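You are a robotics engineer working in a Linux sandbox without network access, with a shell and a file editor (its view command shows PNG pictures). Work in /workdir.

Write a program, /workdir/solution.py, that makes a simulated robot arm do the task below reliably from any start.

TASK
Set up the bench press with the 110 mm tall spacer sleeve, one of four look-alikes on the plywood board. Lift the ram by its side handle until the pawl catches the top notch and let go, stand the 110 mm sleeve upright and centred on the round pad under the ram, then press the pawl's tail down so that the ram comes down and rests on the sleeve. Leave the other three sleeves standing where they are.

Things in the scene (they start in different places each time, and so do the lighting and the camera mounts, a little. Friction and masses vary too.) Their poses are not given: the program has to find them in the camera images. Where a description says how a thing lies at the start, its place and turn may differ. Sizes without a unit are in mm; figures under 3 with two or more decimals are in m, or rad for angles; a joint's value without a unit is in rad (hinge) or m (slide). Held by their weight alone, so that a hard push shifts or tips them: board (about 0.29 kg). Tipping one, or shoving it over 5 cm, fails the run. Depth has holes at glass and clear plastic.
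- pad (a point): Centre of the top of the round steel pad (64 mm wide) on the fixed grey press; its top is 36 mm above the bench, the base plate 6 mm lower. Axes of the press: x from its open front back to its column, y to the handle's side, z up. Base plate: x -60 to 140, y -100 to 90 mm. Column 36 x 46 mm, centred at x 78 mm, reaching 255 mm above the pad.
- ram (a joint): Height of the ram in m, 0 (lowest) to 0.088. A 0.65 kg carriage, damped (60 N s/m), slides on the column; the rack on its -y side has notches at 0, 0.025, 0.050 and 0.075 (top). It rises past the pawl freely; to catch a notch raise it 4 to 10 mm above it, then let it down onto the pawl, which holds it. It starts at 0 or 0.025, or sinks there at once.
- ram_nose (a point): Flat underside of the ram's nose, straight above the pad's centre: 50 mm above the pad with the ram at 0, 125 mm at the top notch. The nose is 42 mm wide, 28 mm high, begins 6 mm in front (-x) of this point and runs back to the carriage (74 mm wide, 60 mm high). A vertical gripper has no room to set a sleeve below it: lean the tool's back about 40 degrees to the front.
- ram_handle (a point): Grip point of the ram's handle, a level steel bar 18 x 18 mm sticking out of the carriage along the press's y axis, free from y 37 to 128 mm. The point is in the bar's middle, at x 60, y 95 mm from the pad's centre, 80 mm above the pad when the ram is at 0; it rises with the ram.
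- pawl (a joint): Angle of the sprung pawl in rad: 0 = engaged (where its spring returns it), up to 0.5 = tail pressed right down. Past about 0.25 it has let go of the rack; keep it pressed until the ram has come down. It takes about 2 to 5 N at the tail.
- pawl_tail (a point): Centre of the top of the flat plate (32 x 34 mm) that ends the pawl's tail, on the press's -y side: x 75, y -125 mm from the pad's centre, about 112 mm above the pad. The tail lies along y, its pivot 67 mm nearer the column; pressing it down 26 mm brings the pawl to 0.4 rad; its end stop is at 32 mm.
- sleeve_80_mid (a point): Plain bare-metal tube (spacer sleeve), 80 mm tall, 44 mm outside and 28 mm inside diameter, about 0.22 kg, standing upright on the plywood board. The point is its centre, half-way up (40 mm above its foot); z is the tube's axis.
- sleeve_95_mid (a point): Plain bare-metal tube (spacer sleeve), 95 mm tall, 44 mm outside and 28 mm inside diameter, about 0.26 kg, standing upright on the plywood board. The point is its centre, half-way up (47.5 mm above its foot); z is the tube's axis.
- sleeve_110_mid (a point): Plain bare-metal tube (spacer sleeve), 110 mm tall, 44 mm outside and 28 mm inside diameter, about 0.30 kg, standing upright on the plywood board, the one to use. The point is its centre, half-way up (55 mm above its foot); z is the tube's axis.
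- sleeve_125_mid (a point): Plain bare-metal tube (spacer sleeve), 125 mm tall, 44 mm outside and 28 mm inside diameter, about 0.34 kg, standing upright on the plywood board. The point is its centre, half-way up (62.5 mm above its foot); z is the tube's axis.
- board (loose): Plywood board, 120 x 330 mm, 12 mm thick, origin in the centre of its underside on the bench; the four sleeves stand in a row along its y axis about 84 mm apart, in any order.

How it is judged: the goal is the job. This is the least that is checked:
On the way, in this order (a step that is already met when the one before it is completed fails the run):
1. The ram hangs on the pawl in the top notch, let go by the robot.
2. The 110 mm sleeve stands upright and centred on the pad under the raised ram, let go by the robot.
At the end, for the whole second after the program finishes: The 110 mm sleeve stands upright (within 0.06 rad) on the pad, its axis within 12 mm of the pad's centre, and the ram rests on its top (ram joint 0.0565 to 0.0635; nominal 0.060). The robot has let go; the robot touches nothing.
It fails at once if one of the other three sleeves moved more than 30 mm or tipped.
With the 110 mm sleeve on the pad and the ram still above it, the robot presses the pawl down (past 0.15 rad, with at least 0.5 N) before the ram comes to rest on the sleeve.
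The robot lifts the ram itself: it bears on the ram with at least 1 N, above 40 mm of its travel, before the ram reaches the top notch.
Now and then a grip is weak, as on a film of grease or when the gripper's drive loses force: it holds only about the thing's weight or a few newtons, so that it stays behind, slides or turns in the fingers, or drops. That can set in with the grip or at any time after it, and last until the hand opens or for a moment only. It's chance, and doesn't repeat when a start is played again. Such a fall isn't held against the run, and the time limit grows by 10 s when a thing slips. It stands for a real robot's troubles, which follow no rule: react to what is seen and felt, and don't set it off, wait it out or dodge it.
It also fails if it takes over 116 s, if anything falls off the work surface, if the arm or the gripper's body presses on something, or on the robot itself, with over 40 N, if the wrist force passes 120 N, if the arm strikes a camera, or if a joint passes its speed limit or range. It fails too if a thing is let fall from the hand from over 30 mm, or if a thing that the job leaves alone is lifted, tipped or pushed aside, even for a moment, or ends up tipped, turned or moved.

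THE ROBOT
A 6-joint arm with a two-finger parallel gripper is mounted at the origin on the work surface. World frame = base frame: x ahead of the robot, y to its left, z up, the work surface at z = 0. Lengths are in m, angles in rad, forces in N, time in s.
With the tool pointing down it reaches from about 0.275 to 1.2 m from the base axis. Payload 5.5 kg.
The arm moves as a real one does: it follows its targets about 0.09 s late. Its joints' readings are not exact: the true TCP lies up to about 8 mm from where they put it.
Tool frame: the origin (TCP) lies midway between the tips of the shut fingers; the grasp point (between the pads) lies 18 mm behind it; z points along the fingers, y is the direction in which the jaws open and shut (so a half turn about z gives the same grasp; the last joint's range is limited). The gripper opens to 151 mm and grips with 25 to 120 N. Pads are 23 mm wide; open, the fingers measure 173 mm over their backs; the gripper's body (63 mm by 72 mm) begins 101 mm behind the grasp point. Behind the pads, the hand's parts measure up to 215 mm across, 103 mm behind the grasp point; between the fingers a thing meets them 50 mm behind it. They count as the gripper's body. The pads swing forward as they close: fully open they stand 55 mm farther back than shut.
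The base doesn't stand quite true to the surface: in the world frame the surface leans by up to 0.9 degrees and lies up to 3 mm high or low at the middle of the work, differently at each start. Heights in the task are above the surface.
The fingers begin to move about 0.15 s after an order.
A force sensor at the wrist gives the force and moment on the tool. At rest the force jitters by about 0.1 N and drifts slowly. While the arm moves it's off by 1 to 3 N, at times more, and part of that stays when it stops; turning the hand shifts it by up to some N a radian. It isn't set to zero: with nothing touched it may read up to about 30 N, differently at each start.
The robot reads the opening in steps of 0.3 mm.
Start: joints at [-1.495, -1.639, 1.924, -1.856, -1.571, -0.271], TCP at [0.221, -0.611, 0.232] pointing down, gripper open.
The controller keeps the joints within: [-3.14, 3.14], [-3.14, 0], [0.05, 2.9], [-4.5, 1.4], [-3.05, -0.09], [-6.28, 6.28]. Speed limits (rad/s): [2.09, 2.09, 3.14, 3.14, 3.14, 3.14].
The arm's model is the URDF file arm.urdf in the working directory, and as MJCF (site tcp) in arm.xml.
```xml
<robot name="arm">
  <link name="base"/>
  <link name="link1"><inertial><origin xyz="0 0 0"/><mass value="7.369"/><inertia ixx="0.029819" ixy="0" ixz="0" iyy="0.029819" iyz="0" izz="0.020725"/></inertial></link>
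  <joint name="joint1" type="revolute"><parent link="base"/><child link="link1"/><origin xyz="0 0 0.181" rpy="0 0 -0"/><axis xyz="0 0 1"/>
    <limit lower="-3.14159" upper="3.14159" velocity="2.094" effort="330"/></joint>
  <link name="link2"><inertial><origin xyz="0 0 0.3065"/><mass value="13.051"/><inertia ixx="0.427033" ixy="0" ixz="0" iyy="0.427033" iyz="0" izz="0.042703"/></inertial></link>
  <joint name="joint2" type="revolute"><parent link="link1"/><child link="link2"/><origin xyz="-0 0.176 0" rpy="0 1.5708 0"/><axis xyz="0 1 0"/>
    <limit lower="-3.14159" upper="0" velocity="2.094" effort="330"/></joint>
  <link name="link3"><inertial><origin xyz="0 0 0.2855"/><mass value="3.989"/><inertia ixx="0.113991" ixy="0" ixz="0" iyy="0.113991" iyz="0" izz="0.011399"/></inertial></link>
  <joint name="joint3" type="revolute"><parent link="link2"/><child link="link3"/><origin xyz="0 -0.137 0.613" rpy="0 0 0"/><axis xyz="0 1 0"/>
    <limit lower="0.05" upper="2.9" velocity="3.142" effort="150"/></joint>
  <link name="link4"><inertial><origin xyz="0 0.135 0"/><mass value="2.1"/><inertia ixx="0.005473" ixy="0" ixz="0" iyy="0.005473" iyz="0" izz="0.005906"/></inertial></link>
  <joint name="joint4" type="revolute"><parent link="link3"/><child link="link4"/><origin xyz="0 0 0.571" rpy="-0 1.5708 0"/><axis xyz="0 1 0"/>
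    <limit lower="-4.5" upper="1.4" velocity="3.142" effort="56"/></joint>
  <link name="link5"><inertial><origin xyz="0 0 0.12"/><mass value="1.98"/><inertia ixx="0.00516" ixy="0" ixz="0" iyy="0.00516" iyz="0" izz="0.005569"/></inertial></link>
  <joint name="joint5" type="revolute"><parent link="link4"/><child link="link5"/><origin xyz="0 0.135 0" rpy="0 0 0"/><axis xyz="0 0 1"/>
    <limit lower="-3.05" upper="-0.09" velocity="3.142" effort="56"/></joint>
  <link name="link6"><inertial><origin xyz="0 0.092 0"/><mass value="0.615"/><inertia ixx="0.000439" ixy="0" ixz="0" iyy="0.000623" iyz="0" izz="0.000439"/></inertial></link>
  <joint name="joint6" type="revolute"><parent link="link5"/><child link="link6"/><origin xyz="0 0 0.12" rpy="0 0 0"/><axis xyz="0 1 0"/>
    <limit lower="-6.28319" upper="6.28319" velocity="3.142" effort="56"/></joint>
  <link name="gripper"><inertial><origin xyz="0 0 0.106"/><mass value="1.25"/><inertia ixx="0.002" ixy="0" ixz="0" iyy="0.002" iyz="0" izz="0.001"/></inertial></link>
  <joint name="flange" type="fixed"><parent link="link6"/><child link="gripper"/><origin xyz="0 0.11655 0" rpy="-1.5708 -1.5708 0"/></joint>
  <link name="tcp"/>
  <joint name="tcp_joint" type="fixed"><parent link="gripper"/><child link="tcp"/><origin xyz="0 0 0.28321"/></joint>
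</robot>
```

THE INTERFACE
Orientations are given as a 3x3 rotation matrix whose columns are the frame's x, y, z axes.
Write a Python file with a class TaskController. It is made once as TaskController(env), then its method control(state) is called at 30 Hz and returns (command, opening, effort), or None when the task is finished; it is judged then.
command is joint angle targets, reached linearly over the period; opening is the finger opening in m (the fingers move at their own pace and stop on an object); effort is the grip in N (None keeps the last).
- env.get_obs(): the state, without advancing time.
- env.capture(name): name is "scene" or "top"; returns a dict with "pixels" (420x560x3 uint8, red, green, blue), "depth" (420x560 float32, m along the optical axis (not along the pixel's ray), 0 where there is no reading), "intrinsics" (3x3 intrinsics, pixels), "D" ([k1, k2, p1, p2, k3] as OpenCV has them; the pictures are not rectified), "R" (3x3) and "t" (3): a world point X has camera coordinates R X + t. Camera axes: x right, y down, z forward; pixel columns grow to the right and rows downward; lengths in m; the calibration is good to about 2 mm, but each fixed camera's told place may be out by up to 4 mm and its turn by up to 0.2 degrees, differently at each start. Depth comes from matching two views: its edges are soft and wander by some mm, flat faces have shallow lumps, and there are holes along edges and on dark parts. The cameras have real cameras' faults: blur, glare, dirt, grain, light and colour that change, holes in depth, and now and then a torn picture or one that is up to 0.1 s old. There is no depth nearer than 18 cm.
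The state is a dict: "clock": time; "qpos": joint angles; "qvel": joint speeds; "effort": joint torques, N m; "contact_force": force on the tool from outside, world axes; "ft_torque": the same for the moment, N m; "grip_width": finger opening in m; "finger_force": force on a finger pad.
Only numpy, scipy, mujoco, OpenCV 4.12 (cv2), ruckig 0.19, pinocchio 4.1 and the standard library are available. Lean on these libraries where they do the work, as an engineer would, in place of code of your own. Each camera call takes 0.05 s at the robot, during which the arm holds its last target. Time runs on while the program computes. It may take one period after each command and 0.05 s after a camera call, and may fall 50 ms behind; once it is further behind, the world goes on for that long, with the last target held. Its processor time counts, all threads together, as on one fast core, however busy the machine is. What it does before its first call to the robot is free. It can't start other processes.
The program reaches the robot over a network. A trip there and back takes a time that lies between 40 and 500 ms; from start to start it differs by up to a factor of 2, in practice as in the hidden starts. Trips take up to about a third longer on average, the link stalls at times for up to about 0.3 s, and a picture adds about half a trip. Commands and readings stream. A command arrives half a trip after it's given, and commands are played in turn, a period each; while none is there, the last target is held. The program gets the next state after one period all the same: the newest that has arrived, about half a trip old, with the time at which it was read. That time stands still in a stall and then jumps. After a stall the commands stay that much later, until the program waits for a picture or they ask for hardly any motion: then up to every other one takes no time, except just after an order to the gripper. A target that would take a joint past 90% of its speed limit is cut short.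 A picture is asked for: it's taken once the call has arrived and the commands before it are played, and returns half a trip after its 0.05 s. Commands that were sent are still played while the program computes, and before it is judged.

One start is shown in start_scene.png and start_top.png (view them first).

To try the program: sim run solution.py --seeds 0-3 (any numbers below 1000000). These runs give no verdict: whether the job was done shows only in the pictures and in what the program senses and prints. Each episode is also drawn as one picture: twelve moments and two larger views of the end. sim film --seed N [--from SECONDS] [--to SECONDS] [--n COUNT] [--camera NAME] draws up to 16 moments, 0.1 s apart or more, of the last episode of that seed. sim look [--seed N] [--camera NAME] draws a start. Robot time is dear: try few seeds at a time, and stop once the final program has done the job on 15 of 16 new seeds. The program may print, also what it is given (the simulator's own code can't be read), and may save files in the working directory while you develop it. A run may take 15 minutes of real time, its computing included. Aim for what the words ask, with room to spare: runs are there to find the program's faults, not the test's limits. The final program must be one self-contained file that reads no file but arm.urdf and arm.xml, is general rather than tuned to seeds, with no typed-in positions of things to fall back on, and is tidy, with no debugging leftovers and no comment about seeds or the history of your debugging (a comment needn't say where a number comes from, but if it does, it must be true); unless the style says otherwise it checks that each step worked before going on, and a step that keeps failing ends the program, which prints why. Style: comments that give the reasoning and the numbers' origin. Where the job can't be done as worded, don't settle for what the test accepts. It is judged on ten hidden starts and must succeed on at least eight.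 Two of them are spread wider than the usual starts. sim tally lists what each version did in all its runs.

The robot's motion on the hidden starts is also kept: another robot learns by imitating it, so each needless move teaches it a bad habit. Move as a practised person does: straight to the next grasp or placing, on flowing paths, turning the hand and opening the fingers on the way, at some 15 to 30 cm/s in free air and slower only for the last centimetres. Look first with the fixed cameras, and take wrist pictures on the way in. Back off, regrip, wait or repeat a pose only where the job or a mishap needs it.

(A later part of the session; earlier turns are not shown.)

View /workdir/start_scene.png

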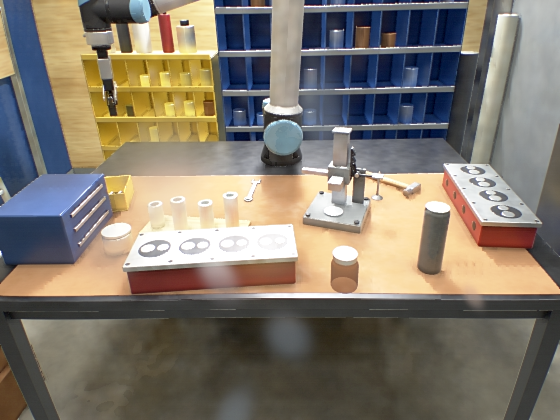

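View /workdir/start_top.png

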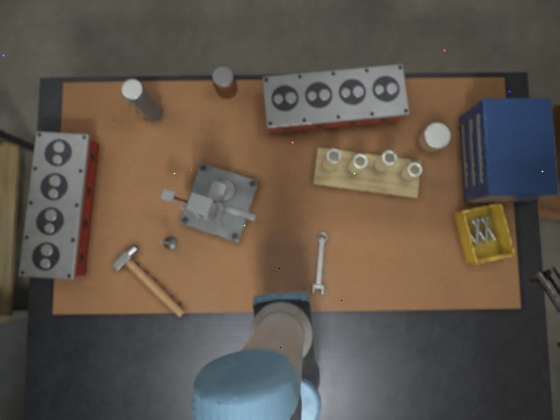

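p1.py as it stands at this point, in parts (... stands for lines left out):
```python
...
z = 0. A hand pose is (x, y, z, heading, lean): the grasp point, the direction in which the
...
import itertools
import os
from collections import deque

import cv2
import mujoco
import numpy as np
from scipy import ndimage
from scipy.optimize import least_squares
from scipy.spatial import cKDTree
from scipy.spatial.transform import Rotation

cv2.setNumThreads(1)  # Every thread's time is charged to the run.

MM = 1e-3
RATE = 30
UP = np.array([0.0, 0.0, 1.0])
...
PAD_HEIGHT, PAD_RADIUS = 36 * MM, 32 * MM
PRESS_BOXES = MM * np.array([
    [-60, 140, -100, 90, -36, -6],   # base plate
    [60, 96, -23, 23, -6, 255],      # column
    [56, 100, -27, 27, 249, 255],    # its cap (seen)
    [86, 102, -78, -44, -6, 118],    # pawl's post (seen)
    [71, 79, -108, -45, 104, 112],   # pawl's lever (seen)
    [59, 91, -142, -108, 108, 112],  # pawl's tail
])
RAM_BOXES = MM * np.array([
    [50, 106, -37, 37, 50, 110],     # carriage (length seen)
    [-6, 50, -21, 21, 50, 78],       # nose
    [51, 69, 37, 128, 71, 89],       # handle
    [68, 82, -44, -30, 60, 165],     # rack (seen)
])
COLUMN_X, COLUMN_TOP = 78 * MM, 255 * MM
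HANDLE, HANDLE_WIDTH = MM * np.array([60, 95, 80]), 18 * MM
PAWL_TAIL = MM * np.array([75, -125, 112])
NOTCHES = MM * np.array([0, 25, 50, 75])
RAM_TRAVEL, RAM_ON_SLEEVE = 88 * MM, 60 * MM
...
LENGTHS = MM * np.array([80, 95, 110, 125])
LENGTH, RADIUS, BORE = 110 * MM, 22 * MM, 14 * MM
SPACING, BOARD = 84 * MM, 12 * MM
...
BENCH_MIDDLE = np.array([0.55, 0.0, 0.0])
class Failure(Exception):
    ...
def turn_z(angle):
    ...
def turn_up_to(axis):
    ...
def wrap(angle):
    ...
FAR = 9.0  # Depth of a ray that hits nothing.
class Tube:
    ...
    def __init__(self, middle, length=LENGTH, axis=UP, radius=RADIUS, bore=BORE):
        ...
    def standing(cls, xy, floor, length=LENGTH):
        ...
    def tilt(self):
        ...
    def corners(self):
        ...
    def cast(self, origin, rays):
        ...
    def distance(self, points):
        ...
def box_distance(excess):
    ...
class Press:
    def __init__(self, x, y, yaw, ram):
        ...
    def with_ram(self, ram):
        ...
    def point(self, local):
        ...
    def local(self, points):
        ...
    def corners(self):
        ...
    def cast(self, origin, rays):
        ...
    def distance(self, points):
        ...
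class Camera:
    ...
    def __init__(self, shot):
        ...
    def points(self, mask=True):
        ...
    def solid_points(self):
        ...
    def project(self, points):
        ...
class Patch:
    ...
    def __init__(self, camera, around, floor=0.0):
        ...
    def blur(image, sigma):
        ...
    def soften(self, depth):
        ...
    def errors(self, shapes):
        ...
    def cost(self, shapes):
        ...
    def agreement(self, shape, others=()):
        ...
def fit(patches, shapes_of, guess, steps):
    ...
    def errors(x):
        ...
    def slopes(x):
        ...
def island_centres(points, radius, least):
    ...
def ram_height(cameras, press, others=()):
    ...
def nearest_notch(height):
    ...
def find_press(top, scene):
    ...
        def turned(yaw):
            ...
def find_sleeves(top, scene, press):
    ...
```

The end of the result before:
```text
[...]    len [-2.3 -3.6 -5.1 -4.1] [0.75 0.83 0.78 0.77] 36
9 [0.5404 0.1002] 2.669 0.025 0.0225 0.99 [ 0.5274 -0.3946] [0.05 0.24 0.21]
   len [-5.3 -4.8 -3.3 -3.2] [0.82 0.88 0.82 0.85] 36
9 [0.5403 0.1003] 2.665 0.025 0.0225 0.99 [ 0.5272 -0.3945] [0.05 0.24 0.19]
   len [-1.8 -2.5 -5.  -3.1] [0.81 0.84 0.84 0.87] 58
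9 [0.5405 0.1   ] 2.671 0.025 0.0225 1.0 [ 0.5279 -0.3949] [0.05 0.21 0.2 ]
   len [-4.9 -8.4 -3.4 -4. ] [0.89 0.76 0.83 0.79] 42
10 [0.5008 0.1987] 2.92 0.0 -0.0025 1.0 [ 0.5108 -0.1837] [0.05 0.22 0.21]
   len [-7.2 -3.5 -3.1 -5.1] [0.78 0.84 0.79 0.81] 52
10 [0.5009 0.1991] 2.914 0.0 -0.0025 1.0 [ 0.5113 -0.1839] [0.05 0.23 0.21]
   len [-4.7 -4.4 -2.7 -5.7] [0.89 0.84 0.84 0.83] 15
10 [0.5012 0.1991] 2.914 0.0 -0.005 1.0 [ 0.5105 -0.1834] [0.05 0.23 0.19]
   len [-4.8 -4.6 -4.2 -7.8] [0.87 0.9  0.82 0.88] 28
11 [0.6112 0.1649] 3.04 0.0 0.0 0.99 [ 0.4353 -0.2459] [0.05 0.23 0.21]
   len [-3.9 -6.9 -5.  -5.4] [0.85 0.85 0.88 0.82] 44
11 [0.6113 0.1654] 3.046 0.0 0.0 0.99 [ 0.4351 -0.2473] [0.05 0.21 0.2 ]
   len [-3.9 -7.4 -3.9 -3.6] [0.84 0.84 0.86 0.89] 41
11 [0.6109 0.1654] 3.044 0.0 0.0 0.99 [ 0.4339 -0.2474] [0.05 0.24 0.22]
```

```bash
cd /workdir; sed -i "/print('   len'/d" p1.py; sed -i 's/^from scipy.optimize/from scipy.interpolate import BPoly\nfrom scipy.optimize/' p1.py
cat > p2.py <<'E'


# ---------------------------------------------------------------- the hand and its room

TIP = 18 * MM  # From the grasp point to the fingertips (the TCP), from the task.


def tool_axes(pose):
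    c, s = np.cos(pose[4]), np.sin(pose[4])
    return turn_z(pose[3]) @ np.array([[-c, 0, s], [0, 1, 0], [-s, 0, -c]])


def moved(pose, shift):
    return pose + np.r_[shift, 0, 0]


def hand_balls(opening):
    """Balls (x, y, z, radius) around the hand, from the grasp point in tool axes.

    The sizes were read off pictures of the hand. The pads swing on 80 mm links.
    """
    half = opening / 2 / MM
    back = 80 - np.sqrt(80 ** 2 - half ** 2)
    finger = [(6, half + 5.5, z - back, 6) for z in (12, 2, -8, -18)]
    finger += [(6, half + 10, -32 - back, 9)]
    finger += list(np.linspace((14, half + 23, -48 - back, 9), (14, 24, -130, 9), 6))
    fingers = [np.multiply(finger, (x, y, 1, 1)) for x in (-1, 1) for y in (-1, 1)]
    body = [(0, 0, -z, r) for z, r in ((145, 44), (185, 48), (225, 48), (280, 55), (370, 75))]
    return MM * np.vstack(fingers + [body])


class Room:
    """What the hand has to keep clear of: known shapes, and the clutter as points."""

    def __init__(self, cameras, press, spares, sleeve):
        self.press, self.spares, self.sleeve = press, spares, sleeve
        points = np.vstack([camera.solid_points() for camera in cameras])
        # The arm itself is higher than this, or within 0.2 m of its base.
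        points = points[(points[:, 2] > 25 * MM) & (points[:, 2] < 0.26) & (points[:, 0] > 0)
                        & (points[:, 0] < 1.2) & (np.hypot(*points[:, :2].T) > 0.2)]
        cells, counts = np.unique((points / (10 * MM)).round().astype(int), axis=0,
                                  return_counts=True)
        points = cells[counts > 1] * 10 * MM
        self.clutter = cKDTree(points[self.shape_distance(points, True) > 20 * MM])

    def shape_distance(self, points, with_sleeve):
        shapes = [self.press, *self.spares] + [self.sleeve] * with_sleeve
        return np.min([shape.distance(points) for shape in shapes], axis=0)

    def clearance(self, poses, opening, held=None, with_sleeve=True):
        """The least gap at each pose. held is the gripped sleeve, in tool axes."""
        balls = hand_balls(opening)
        if held is not None:
            # Balls of 25 mm, set 10 mm in from the ends, all but cover the rims.
            along = np.linspace(-1, 1, 5) * (LENGTH / 2 - 10 * MM)
            balls = np.vstack([balls, np.c_[held.middle + np.outer(along, held.axis), [25 * MM] * 5]])
        points = np.vstack([pose[:3] + balls[:, :3] @ tool_axes(pose).T for pose in poses])
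        gaps = np.min([self.shape_distance(points, with_sleeve and held is None),
                       self.clutter.query(points, distance_upper_bound=0.12)[0],
                       points[:, 2]], axis=0)
        return (gaps.reshape(len(poses), -1) - balls[:, 3]).min(1)

    def route(self, start, leave, goal, arrive, openings, held):
        """The shortest of a family of curves from start to goal that has room.

        It sets off along leave and comes in against arrive. It keeps 30 mm clear, or near its
        ends as much as the ends allow; the two openings are those at its start and its end.
        """
        chord = goal[:3] - start[:3]
        lead = min(50 * MM, np.linalg.norm(chord) / 3)
        side = turn_z(np.arctan2(chord[1], chord[0]))[:, 1]
        curves = []
        for rise, swing in itertools.product((0, 0.05, 0.1, 0.16, 0.24, 0.34),
                                             (0, 0.06, -0.06, 0.12, -0.12, 0.2, -0.2)):
            bulge = rise * UP + swing * side
            knots = [start, moved(start, lead * leave), moved(0.7 * start + 0.3 * goal, bulge),
                     moved(0.3 * start + 0.7 * goal, bulge), moved(goal, lead * arrive), goal]
            curves.append(BPoly(np.array(knots)[:, None], [0, 1])(np.linspace(0, 1, 31)))

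        def travelled(curve):
            return np.r_[0, np.linalg.norm(np.diff(curve[:, :3], axis=0), axis=1).cumsum()]

        best, least_lack = None, 5 * MM
        for curve in sorted(curves, key=lambda c: travelled(c)[-1]):
            gaps = np.r_[self.clearance(curve[:12], max(openings), held),
                         self.clearance(curve[12:], openings[1], held)]
            way = travelled(curve)
            wanted = np.minimum(30 * MM, np.minimum(gaps[0] + 0.15 * way,
                                                    gaps[-1] + 0.15 * (way[-1] - way)))
            lack = (wanted - gaps).max()
            if lack < 2 * MM:
                return curve
            if lack < least_lack:
                best, least_lack = curve, lack
        if best is None:
            raise Failure("there is no clear way for the hand")
        return best


# ---------------------------------------------------------------- the arm

FREE_SPEED, NEAR_SPEED, FINE_SPEED = 0.27, 0.13, 0.05  # m/s
TURN_SPEED = 1.3                                       # rad/s
JOINT_SPEEDS = np.array([2.09, 2.09, 3.14, 3.14, 3.14, 3.14])
JOINT_RANGES = np.array([[-3.14, 3.14], [-3.14, 0], [0.05, 2.9], [-4.5, 1.4], [-3.05, -0.09],
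                         [-6.28, 6.28]])


class Arm:
    """Turns hand poses into joint targets. Its motions are generators of commands."""

    def __init__(self):
        folder = os.path.dirname(os.path.abspath(globals().get("__file__", "arm.xml")))
        path = os.path.join(folder, "arm.xml")
        self.model = mujoco.MjModel.from_xml_path(path if os.path.exists(path) else "arm.xml")
        self.data = mujoco.MjData(self.model)
        self.states = deque(maxlen=4)

    def begin(self, level, height):
        """Take up the start pose, given how the bench lies in the world."""
        self.level, self.origin = level, BENCH_MIDDLE + height * UP
        self.joints, self.opening, self.effort = self.state["qpos"], self.width, None
        point, axes = self.forward(self.joints)
        self.pose = np.r_[point, np.arctan2(-axes[0, 1], axes[1, 1]), 0]

    @property
    def state(self):
        return self.states[-1]

    @property
    def width(self):
        return self.state["grip_width"]

    @property
    def force(self):
        return np.mean([state["contact_force"] for state in self.states], axis=0)

    @property
    def point(self):
        return self.forward(self.state["qpos"])[0]

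    def forward(self, joints):
        """The grasp point and the tool's axes in the bench frame."""
        self.data.qpos[:] = joints
        mujoco.mj_kinematics(self.model, self.data)
        axes = self.level.T @ self.data.site_xmat[0].reshape(3, 3)
        tip = (self.data.site_xpos[0] - self.origin) @ self.level + BENCH_MIDDLE
        return tip - TIP * axes[:, 2], axes

    def solve(self, poses):
        """Joint angles along a dense row of poses, by Newton steps from the present ones."""
        joints, path, jacobian = self.joints, [], np.zeros((6, 6))
        for pose in poses:
            wanted = tool_axes(pose)
            for _ in range(10):
                point, axes = self.forward(joints)
                error = np.r_[self.level @ (pose[:3] - point),
                              self.level @ cv2.Rodrigues(wanted @ axes.T)[0].ravel()]
                if np.abs(error).max() < 3e-5:
                    break
                mujoco.mj_comPos(self.model, self.data)
                mujoco.mj_jacSite(self.model, self.data, jacobian[:3], jacobian[3:], 0)
                joints = joints + np.linalg.solve(jacobian, error).clip(-0.3, 0.3)
            else:
                raise Failure("a pose is out of the arm's reach")
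            if ((joints < JOINT_RANGES[:, 0] + 0.05) | (joints > JOINT_RANGES[:, 1] - 0.05)).any():
                raise Failure("a pose is beyond a joint's range")
            path.append(joints)
        return np.array(path)

    def follow(self, legs, halt=None):
        """One flowing move through legs of (pose, speed[, opening ordered at the leg's start]).

        If halt() comes true on the way the arm brakes along its path, and this returns False.
        """
        poses, times, orders = [self.pose], [0.0], []
        for pose, speed, *opening in legs:
            step = pose - poses[-1]
            orders += [(times[-1], width) for width in opening]
            times.append(times[-1] + max(np.linalg.norm(step[:3]) / speed,
                                         np.linalg.norm(step[3:]) / TURN_SPEED, 1e-6))
            poses.append(pose)
        # A moving average over up to 0.4 s eases the start, the stop and the corners.
        ease = 6 if times[-1] > 0.35 else 3
        window = np.hanning(2 * ease + 3)[1:-1]
        stretch = 1.0
        while True:
            ticks = (np.arange(int(times[-1] * stretch * RATE) + 2 * ease + 2) - ease) / RATE / stretch
            path = np.transpose([np.interp(ticks, times, column) for column in np.transpose(poses)])
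            path = ndimage.convolve1d(path, window / window.sum(), axis=0, mode="nearest")
            joints = self.solve(path)
            share = (np.abs(np.diff(joints, axis=0)) * RATE / JOINT_SPEEDS).max()
            if share < 0.7:
                break
            stretch *= share / 0.6
            if stretch > 5:
                raise Failure("the path runs through a singular pose")

        index, pace, braking = 0.0, 1.0, False
        while index < len(path) - 1 and pace > 0:
            braking = braking or (halt is not None and halt())
            pace -= braking / 8
            index = min(index + pace, len(path) - 1)
            i, part = min(int(index), len(path) - 2), index - min(int(index), len(path) - 2)
            self.pose = path[i] + part * (path[i + 1] - path[i])
            self.joints = joints[i] + part * (joints[i + 1] - joints[i])
            while orders and orders[0][0] <= ticks[i + 1]:
                self.opening = orders.pop(0)[1]
            yield from self.hold()
        return not braking

    def shift(self, shift, speed, halt=None):
        return (yield from self.follow([(moved(self.pose, shift), speed)], halt))

    def hold(self, seconds=0.0):
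        for _ in range(max(1, round(seconds * RATE))):
            yield self.joints, self.opening, self.effort

    def wait(self, done, limit):
        """Hold until done(), for at most limit seconds of readings; says which it was."""
        until = self.state["clock"] + limit
        while not done():
            if self.state["clock"] > until:
                return False
            yield from self.hold()
        return True

    def settle(self):
        """Hold until the readings have caught up with the commands."""
        def arrived():
            return all(np.linalg.norm(self.forward(state["qpos"])[0] - self.pose[:3]) < 0.7 * MM
                       for state in self.states)
        yield from self.wait(arrived, 1.1)

    def close(self, effort):
        """Close the fingers, and hold until they have stopped."""
        before, self.opening, self.effort = self.width, 0.0, effort

        def stopped():
            widths = [state["grip_width"] for state in self.states]
            return (np.ptp(widths) < 0.5 * MM and widths[0] < before - 2 * MM
                    and (self.state["finger_force"] > 1 or self.width < 2 * MM)
                    and self.state["clock"] - self.states[0]["clock"] > 0.05)
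        yield from self.wait(stopped, 1.6)
E
cat > p3.py <<'E'


# ---------------------------------------------------------------- the job

TRIES = 4
LIGHT_GRIP, FIRM_GRIP = 25.0, 50.0
HANDLE_OPENING = 50 * MM
LEAN = np.radians(45)
GRIP_DEPTH = 29 * MM
HOVER = MM * np.array([-55, 0, 25])
FOOT_GAP = 7 * MM


class Mishap(Failure):
    """A step did not work, in a way that another try may mend."""


class TaskController:
    def __init__(self, env):
        self.env, self.arm = env, Arm()
        self.job = self.run()
        self.way_out = np.zeros(3)
        self.held = None
        self.offset = np.zeros(3)

    def control(self, state):
        self.arm.states.append(state)
        try:
            return next(self.job, None)
        except Failure as reason:
            print(f"Gave up at {state['clock']:.1f} s: {reason}.")
            return None

    def report(self, text):
        print(f"{self.arm.state['clock']:5.1f} s  {text}")

    def run(self):
        self.survey()
        for step in (self.raise_ram, self.set_sleeve, self.lower_ram):
            for attempt in range(1, TRIES + 1):
                try:
                    yield from step()
                    break
                except Mishap as reason:
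                    self.report(reason)
                    if attempt == TRIES:
                        raise

    def look(self, *cameras):
        for camera in cameras:
            camera.depth = self.env.capture("top" if camera is self.top else "scene")["depth"]

    def survey(self):
        for attempt in range(1, TRIES + 1):
            try:
                cameras = self.top, self.scene = [Camera(self.env.capture(name))
                                                  for name in ("top", "scene")]
                press = find_press(*cameras)
                sleeves = find_sleeves(*cameras, press)
                break
            except Failure as reason:
                self.report(reason)
                if attempt == TRIES:
                    raise
        sleeve = next(s for s in sleeves if s.length == LENGTH)
        self.room = Room(cameras, press, [s for s in sleeves if s is not sleeve], sleeve)
        self.arm.begin(turn_up_to(0.65 * self.top.bench_normal + 0.35 * self.scene.bench_normal),
                       0.2 * (self.top.bench_height + self.scene.bench_height))
        self.report(f"press at {press.pad[:2].round(3)}, yaw {press.yaw:.2f}, ram {press.ram:.3f}; "
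                    f"sleeve at {sleeve.middle[:2].round(3)}")

    def aim(self, point, heading, lean):
        """The pose for a grasp, or its half-turned twin if that is less of a turn."""
        now = self.arm.pose
        twin = (lean * now[4] < 0 if self.held is not None
                else abs(wrap(heading - now[3])) > np.pi / 2)
        if twin:
            heading, lean = heading + np.pi, -lean
        return np.r_[point + self.offset, now[3] + wrap(heading - now[3]), lean]

    def travel(self, goal, way_in, opening, then=(), halt=None):
        arm = self.arm
        start, gate = moved(arm.pose, self.way_out), moved(goal, way_in)
        leave, arrive = (v / max(np.linalg.norm(v), 1e-6) for v in (self.way_out, way_in))
        openings = (arm.opening, opening) if self.held is None else (2 * RADIUS,) * 2
        curve = self.room.route(moved(start, -self.offset), leave, moved(gate, -self.offset),
                                arrive, openings, self.held) + np.r_[self.offset, 0, 0]
        legs = [(start, NEAR_SPEED), (curve[1], FREE_SPEED, opening)]
        legs += [(pose, FREE_SPEED) for pose in curve[2:]]
        legs += [(moved(goal, 0.25 * way_in), NEAR_SPEED), (goal, 0.6 * NEAR_SPEED), *then]
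        self.way_out = np.zeros(3)
        return (yield from arm.follow(legs, halt))

    def raise_ram(self):
        arm, press = self.arm, self.room.press
        grasp = self.aim(press.point(HANDLE + press.ram * UP), press.yaw + np.pi / 2, 0)
        yield from self.travel(grasp, 45 * MM * UP, HANDLE_OPENING)
        unloaded = arm.force
        yield from arm.close(LIGHT_GRIP)
        across = press.axes[:, 0]
        for _ in range(3):
            push = (arm.force - unloaded) @ across
            self.report(f"grip {arm.width:.4f} push {push:.1f} {arm.force-unloaded} {arm.point-arm.pose[:3]}")
            if abs(push) < 8:
                break
            step = np.sign(push) * max((arm.width - HANDLE_WIDTH) / 2, 0.5 * MM)
            yield from arm.shift(step * across, FINE_SPEED / 2)
            yield from arm.hold(0.4)
            yield from arm.settle()
        self.offset += arm.pose[:3] - grasp[:3]
        arm.effort = FIRM_GRIP
        yield from arm.shift((NOTCHES[-1] + 7 * MM - press.ram) * UP, 0.08)
        yield from arm.settle()
        self.report(f"top {arm.width:.4f} {arm.force-unloaded}")
        yield from arm.shift(-5.5 * MM * UP, FINE_SPEED)
        arm.opening = HANDLE_OPENING
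        yield from arm.hold(0.45)
        self.look(self.scene)
        height = ram_height([self.scene], press)
        self.room.press = press.with_ram(nearest_notch(height))
        self.report(f"ram at {height:.3f} offset {self.offset}")
        self.way_out = 40 * MM * UP
        if self.room.press.ram != NOTCHES[-1]:
            raise Mishap("the ram is not in the top notch")

    def choose_grasp(self):
        room, sleeve = self.room, self.room.sleeve
        point = sleeve.middle + (LENGTH / 2 - GRIP_DEPTH) * UP
        options = []
        for turn, opening in itertools.product(np.radians(np.arange(-72, 73, 8)), MM * np.array([62, 68, 74])):
            pose = np.r_[point, room.press.yaw + turn, LEAN]
            way_in = -65 * MM * tool_axes(pose)[:, 2]
            poses = [moved(pose, k * way_in) for k in np.linspace(0, 1, 5)]
            gap = min(room.clearance(poses, opening, with_sleeve=False).min(),
                      room.clearance([moved(pose, z * UP) for z in (0.02, 0.04, 0.06)], 2 * RADIUS, with_sleeve=False).min(),
                      opening / 2 - RADIUS)
            options.append((gap - 3 * MM * abs(turn), gap, pose, opening))
        _, gap, pose, opening = max(options, key=lambda option: option[0])
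        self.report(f"grasp gap {gap:.4f} turn {pose[3]-room.press.yaw:.2f} opening {opening}")
        return self.aim(point, *pose[3:]), opening

    def sleeve_error(self, foot):
        """Where the scene camera sees the sleeve's foot, relative to where it should be."""
        patch = Patch(self.scene, Tube.standing(foot, foot[2] - 20 * MM, 65 * MM).corners())
        def shapes(x):
            return [Tube.standing(x[:2], x[2]), self.room.press]
        x = fit([patch], shapes, foot, MM * np.array([2, 1.5, 2]))
        self.report(f"sleeve error {((x-foot)@self.room.press.axes*1000).round(1)} agree {patch.agreement(shapes(x)[0], [self.room.press]):.2f}")
        return x - foot

    def set_sleeve(self):
        arm, room, press = self.arm, self.room, self.room.press
        grasp, opening = self.choose_grasp()
        axes = tool_axes(grasp)
        yield from self.travel(grasp, -65 * MM * axes[:, 2], opening)
        yield from arm.close(FIRM_GRIP)
        self.report(f"grip {arm.width:.4f}")
        self.held = Tube((room.sleeve.middle + self.offset - grasp[:3]) @ axes, axis=UP @ axes)
        self.way_out = 55 * MM * UP
        grip_height = (LENGTH - GRIP_DEPTH) * UP
        hover = self.aim(press.point(HOVER) + grip_height, press.yaw, LEAN)
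        yield from self.travel(hover, press.axes @ (MM * np.array([-15, 0, 10])), 0.0)
        yield from arm.hold(0.1)
        self.look(self.scene)
        error = self.sleeve_error(press.point(HOVER))
        self.offset -= (error @ press.axes[:, 1]) * press.axes[:, 1]
        legs = [(self.aim(press.point(foot) + grip_height, press.yaw, LEAN), speed) for foot, speed in
                (([-38 * MM, 0, FOOT_GAP], 0.08), ([0, 0, FOOT_GAP], 0.08), ([0, 0, 2 * MM], FINE_SPEED))]
        carrying = arm.force
        arm.effort = LIGHT_GRIP
        yield from arm.follow(legs)
        yield from arm.settle()
        for _ in range(6):
            self.report(f"down {arm.force - carrying}")
            if (arm.force - carrying)[2] > 3:
                break
            yield from arm.shift(-2 * MM * UP, FINE_SPEED)
            yield from arm.settle()
        arm.opening, self.held = 70 * MM, None
        yield from arm.hold(0.45)
        self.look(self.scene)
        self.sleeve_error(press.pad)
        room.sleeve = Tube.standing(press.pad, PAD_HEIGHT)
        self.way_out = -70 * MM * tool_axes(arm.pose)[:, 2]

    def lower_ram(self):
        arm, press = self.arm, self.room.press
        touch = self.aim(press.point(PAWL_TAIL) + TIP * UP, press.yaw, 0)
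        yield from self.travel(moved(touch, 10 * MM * UP), 30 * MM * UP, 0.0,
                               then=[(moved(touch, -21 * MM * UP), FINE_SPEED)])
        yield from arm.hold(0.4)
        self.look(self.scene)
        height = ram_height([self.scene], press, [self.room.sleeve])
        self.report(f"ram at {height:.4f}")
        yield from arm.follow([(touch, 0.08), (moved(touch, 60 * MM * UP), NEAR_SPEED)])
        yield from arm.settle()
E
cat > devtail.py <<'E'


import pickle as _pk, time as _tm
_Base = TaskController
class _Env:
    def __init__(s, env, owner): s.env, s.o = env, owner
    def capture(s, n):
        d = s.env.capture(n); s.o.caps.append((n, len(s.o.log), d)); return d
class TaskController(_Base):
    def __init__(s, env):
        s.log, s.caps, s.name = [], [], 'data/r_%d.pkl' % int(_tm.time()*1e4); super().__init__(_Env(env, s)); print(s.name)
    def control(s, st):
        r = super().control(st)
        ok = hasattr(s.arm, 'pose')
        s.log.append((st, r, s.arm.pose.copy() if ok else None, s.arm.point if ok else None))
        if r is None:
            s.env.capture('scene'); s.env.capture('top')
        if r is None or len(s.log) % 300 == 0:
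            p = s.room.press if ok else None
            _pk.dump((s.log, s.caps, p and (*p.pad[:2], p.yaw), ok and (s.scene.origin, s.scene.rotation)), open(s.name, 'wb'))
        return r
E
cat > mk.sh <<'E'
cat p1.py p2.py p3.py > solution.py; cat solution.py devtail.py > dev.py
E
sh mk.sh; sim run dev.py --seeds 0-0
```

```text
seed 0: ran (33.91 s, 0.62 s of it while the program computed)
  peaks (forces smoothed over 0.04 s; joint_speed as a share of its limit): {'wrist_N': 62.33, 'joint_speed': 0.65}
  printed:
    data/r_17992220361472.pkl
      0.0 s  press at [0.586 0.175], yaw 2.77, ram 0.025; sleeve at [ 0.507 -0.137]
      6.2 s  grip 0.0175 push 44.9 [-44.99552135   8.42253804  43.48259466] [-0.00211474  0.00076381 -0.00015695]
      8.0 s  grip 0.0172 push 40.8 [-40.92263308   7.41648183  39.95847743] [-1.81797147e-03  6.43638839e-04 -3.63000383e-05]
      9.7 s  grip 0.0172 push 35.1 [-35.28837803   6.16927014  35.19069451] [-1.54645142e-03  5.50519216e-04  2.36365768e-06]
     13.8 s  top 0.0152 [-5.01295044  4.04856468 -6.70098653]
     14.6 s  ram at 0.075 offset [-0.00139525  0.0005507   0.        ]
     14.6 s  grasp gap 0.0149 turn -0.28 opening 0.074
     18.7 s  grip 0.0423
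     21.2 s  sleeve error [ 0.9 -1.2  0.8] agree 0.96
     23.6 s  down [-0.97683076 -1.50134117 -1.10823164]
     24.4 s  down [-0.70091537 -1.75975558  5.47951224]
     24.9 s  sleeve error [ 1.3 -1.4  8.7] agree 1.00
     28.7 s  ram at 0.0625
seed 0 drawn, picture: /workdir/pics/film_15_0.png
1 run
```

View /workdir/pics/film_15_0.png

```bash
cd /workdir; cat > pl.py <<'E'
import sys,glob,pickle,numpy as np
from solution import turn_z
np.set_printoptions(precision=1,suppress=True,linewidth=160,floatmode='fixed')
f=sys.argv[1] if sys.argv[1]!='-' else sorted(glob.glob('data/r_*'))[-1]
log,caps,p,_=pickle.load(open(f,'rb')); A=turn_z(p[2]); o=np.array([p[0],p[1],.036])
a,b,k=float(sys.argv[2]),float(sys.argv[3]),int(sys.argv[4])
for i,(st,r,pose,pt) in enumerate(log[:-1]):
    if a<=st['clock']<=b and i%k==0: print('%.2f'%st['clock'],'cmd',(pose[:3]-o)@A*1000,'at',(pt-o)@A*1000,'w %.0f %.1f'%(r[1]*1000,st['grip_width']*1000),'ff %.0f'%st['finger_force'],'F',(st['contact_force']-log[0][0]['contact_force'])@A)
E
python3 pl.py - 4.8 7.4 2; python3 pl.py - 11 15 3;echo; python3 pl.py - 27 30 2
```

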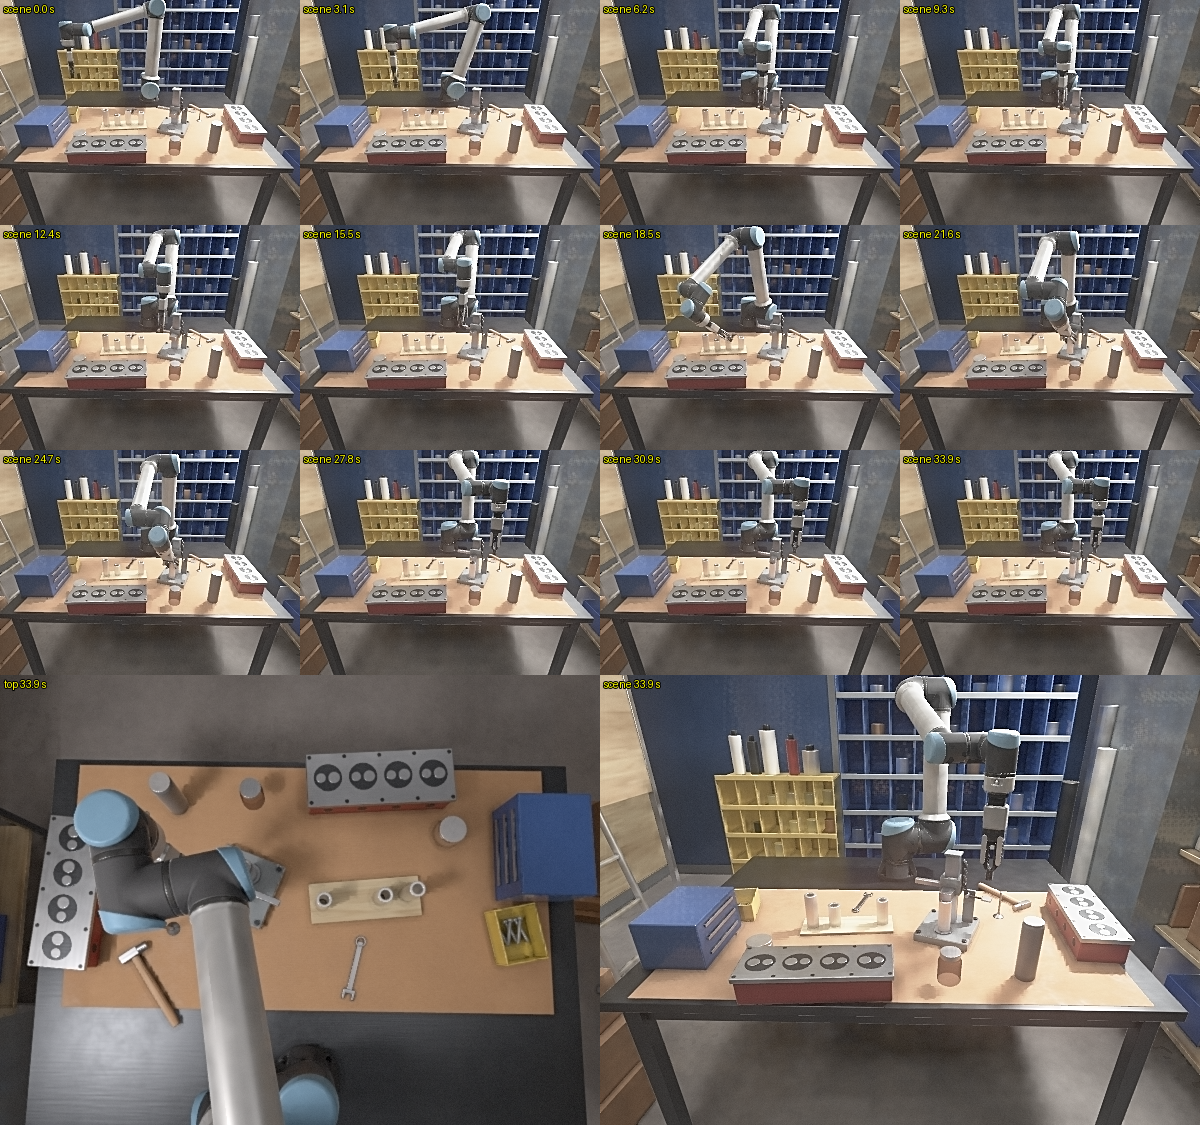

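```text
4.80 cmd [ 60.0  95.1 131.0] at [ 58.9 187.1 177.9] w 50 50.1 ff 0 F [-2.3  1.2 -0.6]
4.88 cmd [ 60.0  95.0 122.9] at [ 59.1 167.0 176.0] w 50 50.1 ff 0 F [-3.0  1.3  0.2]
4.93 cmd [ 60.0  95.0 116.0] at [ 59.2 151.4 174.0] w 50 50.1 ff 0 F [-3.1 -1.3  1.1]
5.00 cmd [ 60.0  95.0 110.7] at [ 59.3 134.3 170.3] w 50 50.1 ff 0 F [-3.9  0.2  0.9]
5.07 cmd [ 60.0  95.0 107.3] at [ 59.4 119.1 164.8] w 50 50.1 ff 0 F [-3.4 -0.1 -0.6]
5.13 cmd [ 60.0  95.0 105.6] at [ 59.5 107.3 157.2] w 50 50.1 ff 0 F [-1.5 -0.2 -0.9]
5.21 cmd [ 60.0  95.0 105.1] at [ 59.8  99.3 147.0] w 50 50.1 ff 0 F [-3.4 -0.2 -0.4]
5.28 cmd [ 60.0  95.0 105.0] at [ 60.0  96.2 137.5] w 50 50.1 ff 0 F [-3.1  0.4 -0.4]
5.33 cmd [ 60.0  95.0 105.0] at [ 60.1  95.3 130.9] w 0 50.1 ff 0 F [-2.6  0.0 -1.3]
5.39 cmd [ 60.0  95.0 105.0] at [ 60.1  95.0 122.9] w 0 50.1 ff 0 F [-2.1 -0.1 -1.0]
5.47 cmd [ 60.0  95.0 105.0] at [ 60.1  95.0 115.4] w 0 50.1 ff 0 F [-2.4  0.7 -0.4]
5.54 cmd [ 60.0  95.0 105.0] at [ 60.2  95.0 109.8] w 0 50.1 ff 0 F [-2.8  0.5 -0.3]
5.60 cmd [ 60.0  95.0 105.0] at [ 60.2  95.1 107.2] w 0 50.1 ff 0 F [-2.5  0.7 -0.5]
5.65 cmd [ 60.0  95.0 105.0] at [ 60.2  95.0 105.9] w 0 50.1 ff 0 F [-2.3  0.5 -0.2]
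5.72 cmd [ 60.0  95.0 105.0] at [ 60.1  95.0 105.1] w 0 50.1 ff 0 F [-3.1  0.7  0.0]
5.79 cmd [ 60.0  95.0 105.0] at [ 60.1  95.0 105.0] w 0 50.1 ff 0 F [-3.1  0.7  0.3]
5.87 cmd [ 60.0  95.0 105.0] at [ 60.0  95.0 105.0] w 0 45.0 ff 0 F [-2.9  0.5  0.1]
5.93 cmd [ 60.0  95.0 105.0] at [ 60.0  95.0 105.0] w 0 34.4 ff 0 F [-2.9  0.2 -0.2]
6.01 cmd [ 60.0  95.0 105.0] at [ 60.1  95.0 105.0] w 0 22.8 ff 14 F [23.6  5.8 22.7]
6.08 cmd [ 60.0  95.0 105.0] at [ 61.9  95.1 104.8] w 0 18.2 ff 22 F [41.2  8.6 44.6]
6.12 cmd [ 60.0  95.0 105.0] at [ 62.1  95.1 104.9] w 0 17.7 ff 22 F [41.6  8.7 43.0]
6.20 cmd [ 60.0  95.0 105.0] at [ 62.2  95.1 104.9] w 0 17.5 ff 22 F [41.4  8.8 42.9]
6.27 cmd [ 60.1  95.0 105.0] at [ 62.2  95.1 104.9] w 0 17.5 ff 22 F [41.3  9.1 42.8]
6.33 cmd [ 60.3  95.0 105.0] at [ 62.2  95.0 104.9] w 0 17.5 ff 22 F [41.3  9.0 42.6]
6.41 cmd [ 60.5  95.0 105.0] at [ 62.2  95.1 104.9] w 0 17.5 ff 22 F [41.4  8.8 42.7]
6.47 cmd [ 60.5  95.0 105.0] at [ 62.2  95.1 104.9] w 0 17.5 ff 22 F [41.5  8.9 42.9]
6.53 cmd [ 60.5  95.0 105.0] at [ 62.2  95.0 104.9] w 0 17.5 ff 22 F [41.4  9.0 42.8]
6.61 cmd [ 60.5  95.0 105.0] at [ 62.2  95.1 104.9] w 0 17.5 ff 22 F [41.4  8.7 42.5]
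6.67 cmd [ 60.5  95.0 105.0] at [ 62.2  95.1 104.9] w 0 17.5 ff 22 F [41.4  9.1 42.6]
6.73 cmd [ 60.5  95.0 105.0] at [ 62.3  95.1 104.9] w 0 17.5 ff 22 F [41.2  9.0 43.0]
6.76 cmd [ 60.5  95.0 105.0] at [ 62.3  95.0 104.9] w 0 17.5 ff 22 F [41.4  9.0 43.1]
6.83 cmd [ 60.5  95.0 105.0] at [ 62.4  95.1 104.9] w 0 17.2 ff 23 F [39.4  8.7 41.3]
6.93 cmd [ 60.5  95.0 105.0] at [ 62.4  95.1 105.0] w 0 17.2 ff 23 F [37.4  8.3 39.6]
6.99 cmd [ 60.5  95.0 105.0] at [ 62.4  95.1 104.9] w 0 17.2 ff 23 F [37.1  8.1 39.5]
7.07 cmd [ 60.5  95.0 105.0] at [ 62.4  95.1 105.0] w 0 17.2 ff 23 F [37.3  8.3 39.5]
7.12 cmd [ 60.5  95.0 105.0] at [ 62.4  95.0 104.9] w 0 17.2 ff 23 F [37.4  8.6 39.4]
7.21 cmd [ 60.5  95.0 105.0] at [ 62.4  95.0 105.0] w 0 17.2 ff 23 F [37.5  8.5 39.5]
7.28 cmd [ 60.5  95.0 105.0] at [ 62.5  95.1 104.9] w 0 17.2 ff 23 F [37.4  8.2 39.3]
7.34 cmd [ 60.5  95.0 105.0] at [ 62.4  95.1 105.0] w 0 17.2 ff 23 F [37.4  8.4 39.5]
7.39 cmd [ 60.5  95.0 105.0] at [ 62.4  95.0 105.0] w 0 17.2 ff 23 F [37.4  8.3 39.6]
11.11 cmd [ 61.5  95.0 105.0] at [ 62.7  95.0 105.1] w 0 17.2 ff 23 F [25.9  6.3 29.7]
11.20 cmd [ 61.5  95.0 105.0] at [ 62.7  95.0 105.1] w 0 17.2 ff 23 F [25.6  6.3 29.8]
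11.28 cmd [ 61.5  95.0 105.0] at [ 62.8  95.0 105.0] w 0 17.2 ff 23 F [25.6  6.4 29.6]
11.40 cmd [ 61.5  95.0 105.0] at [ 62.7  95.0 105.1] w 0 17.2 ff 23 F [25.8  6.5 30.0]
11.51 cmd [ 61.5  95.0 105.0] at [ 62.7  95.0 105.1] w 0 17.2 ff 23 F [25.7  6.3 29.6]
11.58 cmd [ 61.5  95.0 105.8] at [ 62.7  95.0 105.1] w 0 17.2 ff 23 F [25.6  6.4 29.6]
11.70 cmd [ 61.5  95.0 109.3] at [ 62.7  95.0 105.1] w 0 17.2 ff 23 F [25.7  6.4 29.5]
11.80 cmd [ 61.5  95.0 115.8] at [ 62.8  95.0 105.1] w 0 17.2 ff 23 F [25.5  6.2 29.9]
11.90 cmd [ 61.5  95.0 123.7] at [ 62.7  95.0 105.2] w 0 15.4 ff 54 F [30.4  9.1 41.5]
12.01 cmd [ 61.5  95.0 131.7] at [ 62.7  95.1 105.4] w 0 15.4 ff 53 F [26.7  7.1 31.5]
12.11 cmd [ 61.5  95.0 139.7] at [ 62.9  95.0 105.9] w 0 15.4 ff 50 F [13.8  1.5  6.9]
12.19 cmd [ 61.5  95.0 147.7] at [ 63.1  95.0 107.4] w 0 15.2 ff 50 F [  2.1  -2.5 -10.8]
12.31 cmd [ 61.5  95.0 155.0] at [ 63.1  95.1 114.0] w 0 15.2 ff 51 F [  0.1  -3.1 -13.6]
12.38 cmd [ 61.5  95.0 160.0] at [ 63.0  95.1 119.1] w 0 15.2 ff 51 F [  0.4  -3.2 -14.7]
12.51 cmd [ 61.5  95.0 161.8] at [ 63.0  95.0 129.7] w 0 15.2 ff 52 F [  1.3  -3.7 -13.2]
12.60 cmd [ 61.5  95.0 162.0] at [ 62.9  95.0 137.0] w 0 15.2 ff 52 F [  0.4  -3.3 -13.3]
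12.71 cmd [ 61.5  95.0 162.0] at [ 62.9  95.0 145.6] w 0 15.2 ff 52 F [ -0.2  -2.3 -13.7]
12.80 cmd [ 61.5  95.0 162.0] at [ 62.8  95.0 152.4] w 0 15.2 ff 53 F [  1.8  -2.6 -11.4]
12.90 cmd [ 61.5  95.0 162.0] at [ 62.8  95.0 157.9] w 0 15.2 ff 53 F [ 3.5 -1.7 -8.9]
13.00 cmd [ 61.5  95.0 162.0] at [ 62.8  95.0 160.3] w 0 15.2 ff 53 F [ 3.3 -1.1 -7.6]
13.08 cmd [ 61.5  95.0 162.0] at [ 62.7  95.0 160.8] w 0 15.2 ff 53 F [ 2.8 -1.7 -7.2]
13.19 cmd [ 61.5  95.0 162.0] at [ 62.8  95.0 160.9] w 0 15.2 ff 53 F [ 2.7 -1.9 -7.4]
13.29 cmd [ 61.5  95.0 162.0] at [ 62.7  95.0 160.8] w 0 15.2 ff 53 F [ 2.9 -1.8 -7.2]
13.40 cmd [ 61.5  95.0 162.0] at [ 62.7  95.0 160.9] w 0 15.2 ff 53 F [ 2.8 -1.7 -7.3]
13.50 cmd [ 61.5  95.0 162.0] at [ 62.7  95.0 160.9] w 0 15.2 ff 53 F [ 2.7 -1.7 -7.3]
13.61 cmd [ 61.5  95.0 162.0] at [ 62.7  95.0 160.9] w 0 15.2 ff 53 F [ 2.7 -1.9 -7.2]
13.69 cmd [ 61.5  95.0 162.0] at [ 62.7  95.0 161.0] w 0 15.2 ff 53 F [ 2.7 -2.0 -7.1]
13.78 cmd [ 61.5  95.0 161.7] at [ 62.7  95.0 160.9] w 0 15.2 ff 53 F [ 2.8 -1.9 -7.2]
13.91 cmd [ 61.5  95.0 158.9] at [ 62.7  95.0 160.9] w 0 15.2 ff 53 F [ 2.8 -1.7 -7.1]
13.99 cmd [ 61.5  95.0 156.6] at [ 62.7  95.0 160.9] w 0 15.2 ff 53 F [ 2.6 -1.6 -7.2]
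14.10 cmd [ 61.5  95.0 156.5] at [ 62.7  95.1 160.9] w 50 15.2 ff 53 F [ 2.9 -1.7 -7.0]
14.21 cmd [ 61.5  95.0 156.5] at [ 62.7  95.0 160.9] w 50 15.2 ff 53 F [ 2.8 -1.7 -7.0]
14.30 cmd [ 61.5  95.0 156.5] at [ 62.7  95.0 160.4] w 50 15.2 ff 53 F [ 4.3 -1.4 -5.6]
14.40 cmd [ 61.5  95.0 156.5] at [ 62.7  95.0 157.8] w 50 15.2 ff 53 F [ 3.5 -1.0 -5.9]
14.51 cmd [ 61.5  95.0 156.5] at [ 62.7  95.0 155.9] w 50 15.2 ff 55 F [9.6 0.4 5.6]

27.11 cmd [  69.3 -123.2  179.6] at [-39.3 -62.5 183.2] w 0 19.7 ff 0 F [-0.1  0.1  1.7]
27.19 cmd [  74.3 -123.7  168.6] at [-25.6 -78.4 190.5] w 0 6.3 ff 0 F [3.1 1.7 3.7]
27.24 cmd [  76.1 -123.8  158.7] at [-18.2 -85.4 194.1] w 0 0.5 ff 0 F [10.1 -1.9  5.2]
27.31 cmd [  76.5 -123.8  150.6] at [-14.6 -88.4 195.8] w 0 0.0 ff 0 F [4.5 1.0 1.8]
27.38 cmd [  76.5 -123.8  144.3] at [-12.6 -89.8 195.3] w 0 0.0 ff 0 F [-5.8  5.5 -3.0]
27.47 cmd [  76.5 -123.8  139.4] at [ -0.2 -98.7 197.2] w 0 0.0 ff 0 F [1.0 1.0 2.3]
27.52 cmd [  76.5 -123.8  135.5] at [  10.7 -105.2  199.1] w 0 0.0 ff 0 F [ 1.2 -0.4  3.0]
27.58 cmd [  76.5 -123.8  132.0] at [  26.5 -112.5  199.9] w 0 0.0 ff 0 F [3.5 0.1 2.6]
27.64 cmd [  76.5 -123.8  128.7] at [  40.5 -117.3  198.0] w 0 -0.0 ff 0 F [5.1 0.9 3.9]
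27.73 cmd [  76.5 -123.8  125.3] at [  57.8 -121.6  190.4] w 0 -0.0 ff 0 F [7.0 1.2 1.2]
27.80 cmd [  76.5 -123.8  122.0] at [  68.8 -123.3  179.6] w 0 -0.0 ff 0 F [5.8 0.2 0.8]
27.85 cmd [  76.5 -123.8  118.7] at [  73.1 -123.7  171.5] w 0 0.0 ff 0 F [6.3 2.5 0.2]
27.92 cmd [  76.5 -123.8  115.4] at [  76.0 -123.8  161.2] w 0 0.0 ff 0 F [ 3.1  2.6 -1.1]
27.99 cmd [  76.5 -123.8  112.6] at [  76.8 -123.8  151.7] w 0 0.0 ff 0 F [ 3.3  1.7 -0.7]
28.05 cmd [  76.5 -123.8  110.6] at [  76.8 -123.8  146.0] w 0 0.0 ff 0 F [2.8 1.8 0.4]
28.11 cmd [  76.5 -123.8  109.5] at [  76.8 -123.7  141.2] w 0 0.0 ff 0 F [ 2.9  2.0 -0.6]
28.18 cmd [  76.5 -123.8  109.1] at [  76.7 -123.7  136.9] w 0 -0.0 ff 0 F [ 2.8  1.7 -0.6]
28.23 cmd [  76.5 -123.8  109.0] at [  76.6 -123.7  134.1] w 0 0.0 ff 0 F [3.4 1.9 0.1]
28.32 cmd [  76.5 -123.8  109.0] at [  76.5 -123.8  129.4] w 0 0.0 ff 0 F [3.4 1.6 0.1]
28.38 cmd [  76.5 -123.8  109.0] at [  76.5 -123.8  126.1] w 0 0.0 ff 0 F [2.5 1.7 0.3]
28.42 cmd [  76.5 -123.8  109.0] at [  76.5 -123.8  124.4] w 0 0.0 ff 2 F [4.1 3.1 4.0]
28.42 cmd [  76.5 -123.8  109.0] at [  76.5 -123.8  124.4] w 0 0.0 ff 2 F [4.1 3.1 4.0]
28.42 cmd [  76.5 -123.8  109.0] at [  76.5 -123.8  124.4] w 0 0.0 ff 2 F [4.1 3.1 4.0]
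28.42 cmd [  76.5 -123.8  109.0] at [  76.5 -123.8  124.4] w 0 0.0 ff 2 F [4.1 3.1 4.0]
29.35 cmd [  76.5 -123.8  109.1] at [  76.4 -123.7  109.1] w 0 0.0 ff 1 F [3.6 2.9 2.9]
29.39 cmd [  76.5 -123.8  109.8] at [  76.4 -123.8  109.2] w 0 0.0 ff 1 F [3.8 3.0 2.3]
29.49 cmd [  76.5 -123.8  111.7] at [  76.5 -123.8  109.1] w 0 0.0 ff 1 F [3.8 2.9 2.6]
29.55 cmd [  76.5 -123.8  115.2] at [  76.5 -123.8  109.1] w 0 0.0 ff 1 F [3.7 3.1 2.4]
29.59 cmd [  76.5 -123.8  119.9] at [  76.4 -123.7  109.1] w 0 0.0 ff 1 F [3.9 3.1 2.6]
29.68 cmd [  76.5 -123.8  125.6] at [  76.4 -123.8  109.1] w 0 0.0 ff 1 F [3.7 3.0 2.4]
29.74 cmd [  76.5 -123.8  132.2] at [  76.4 -123.8  109.1] w 0 0.0 ff 1 F [3.6 2.8 2.6]
29.81 cmd [  76.5 -123.8  139.7] at [  76.4 -123.8  109.2] w 0 0.0 ff 1 F [3.8 2.6 2.6]
29.89 cmd [  76.5 -123.8  147.9] at [  76.5 -123.8  109.7] w 0 0.0 ff 1 F [3.5 2.2 1.9]
29.93 cmd [  76.5 -123.8  156.5] at [  76.5 -123.8  110.3] w 0 0.0 ff 1 F [3.5 1.5 1.7]
```

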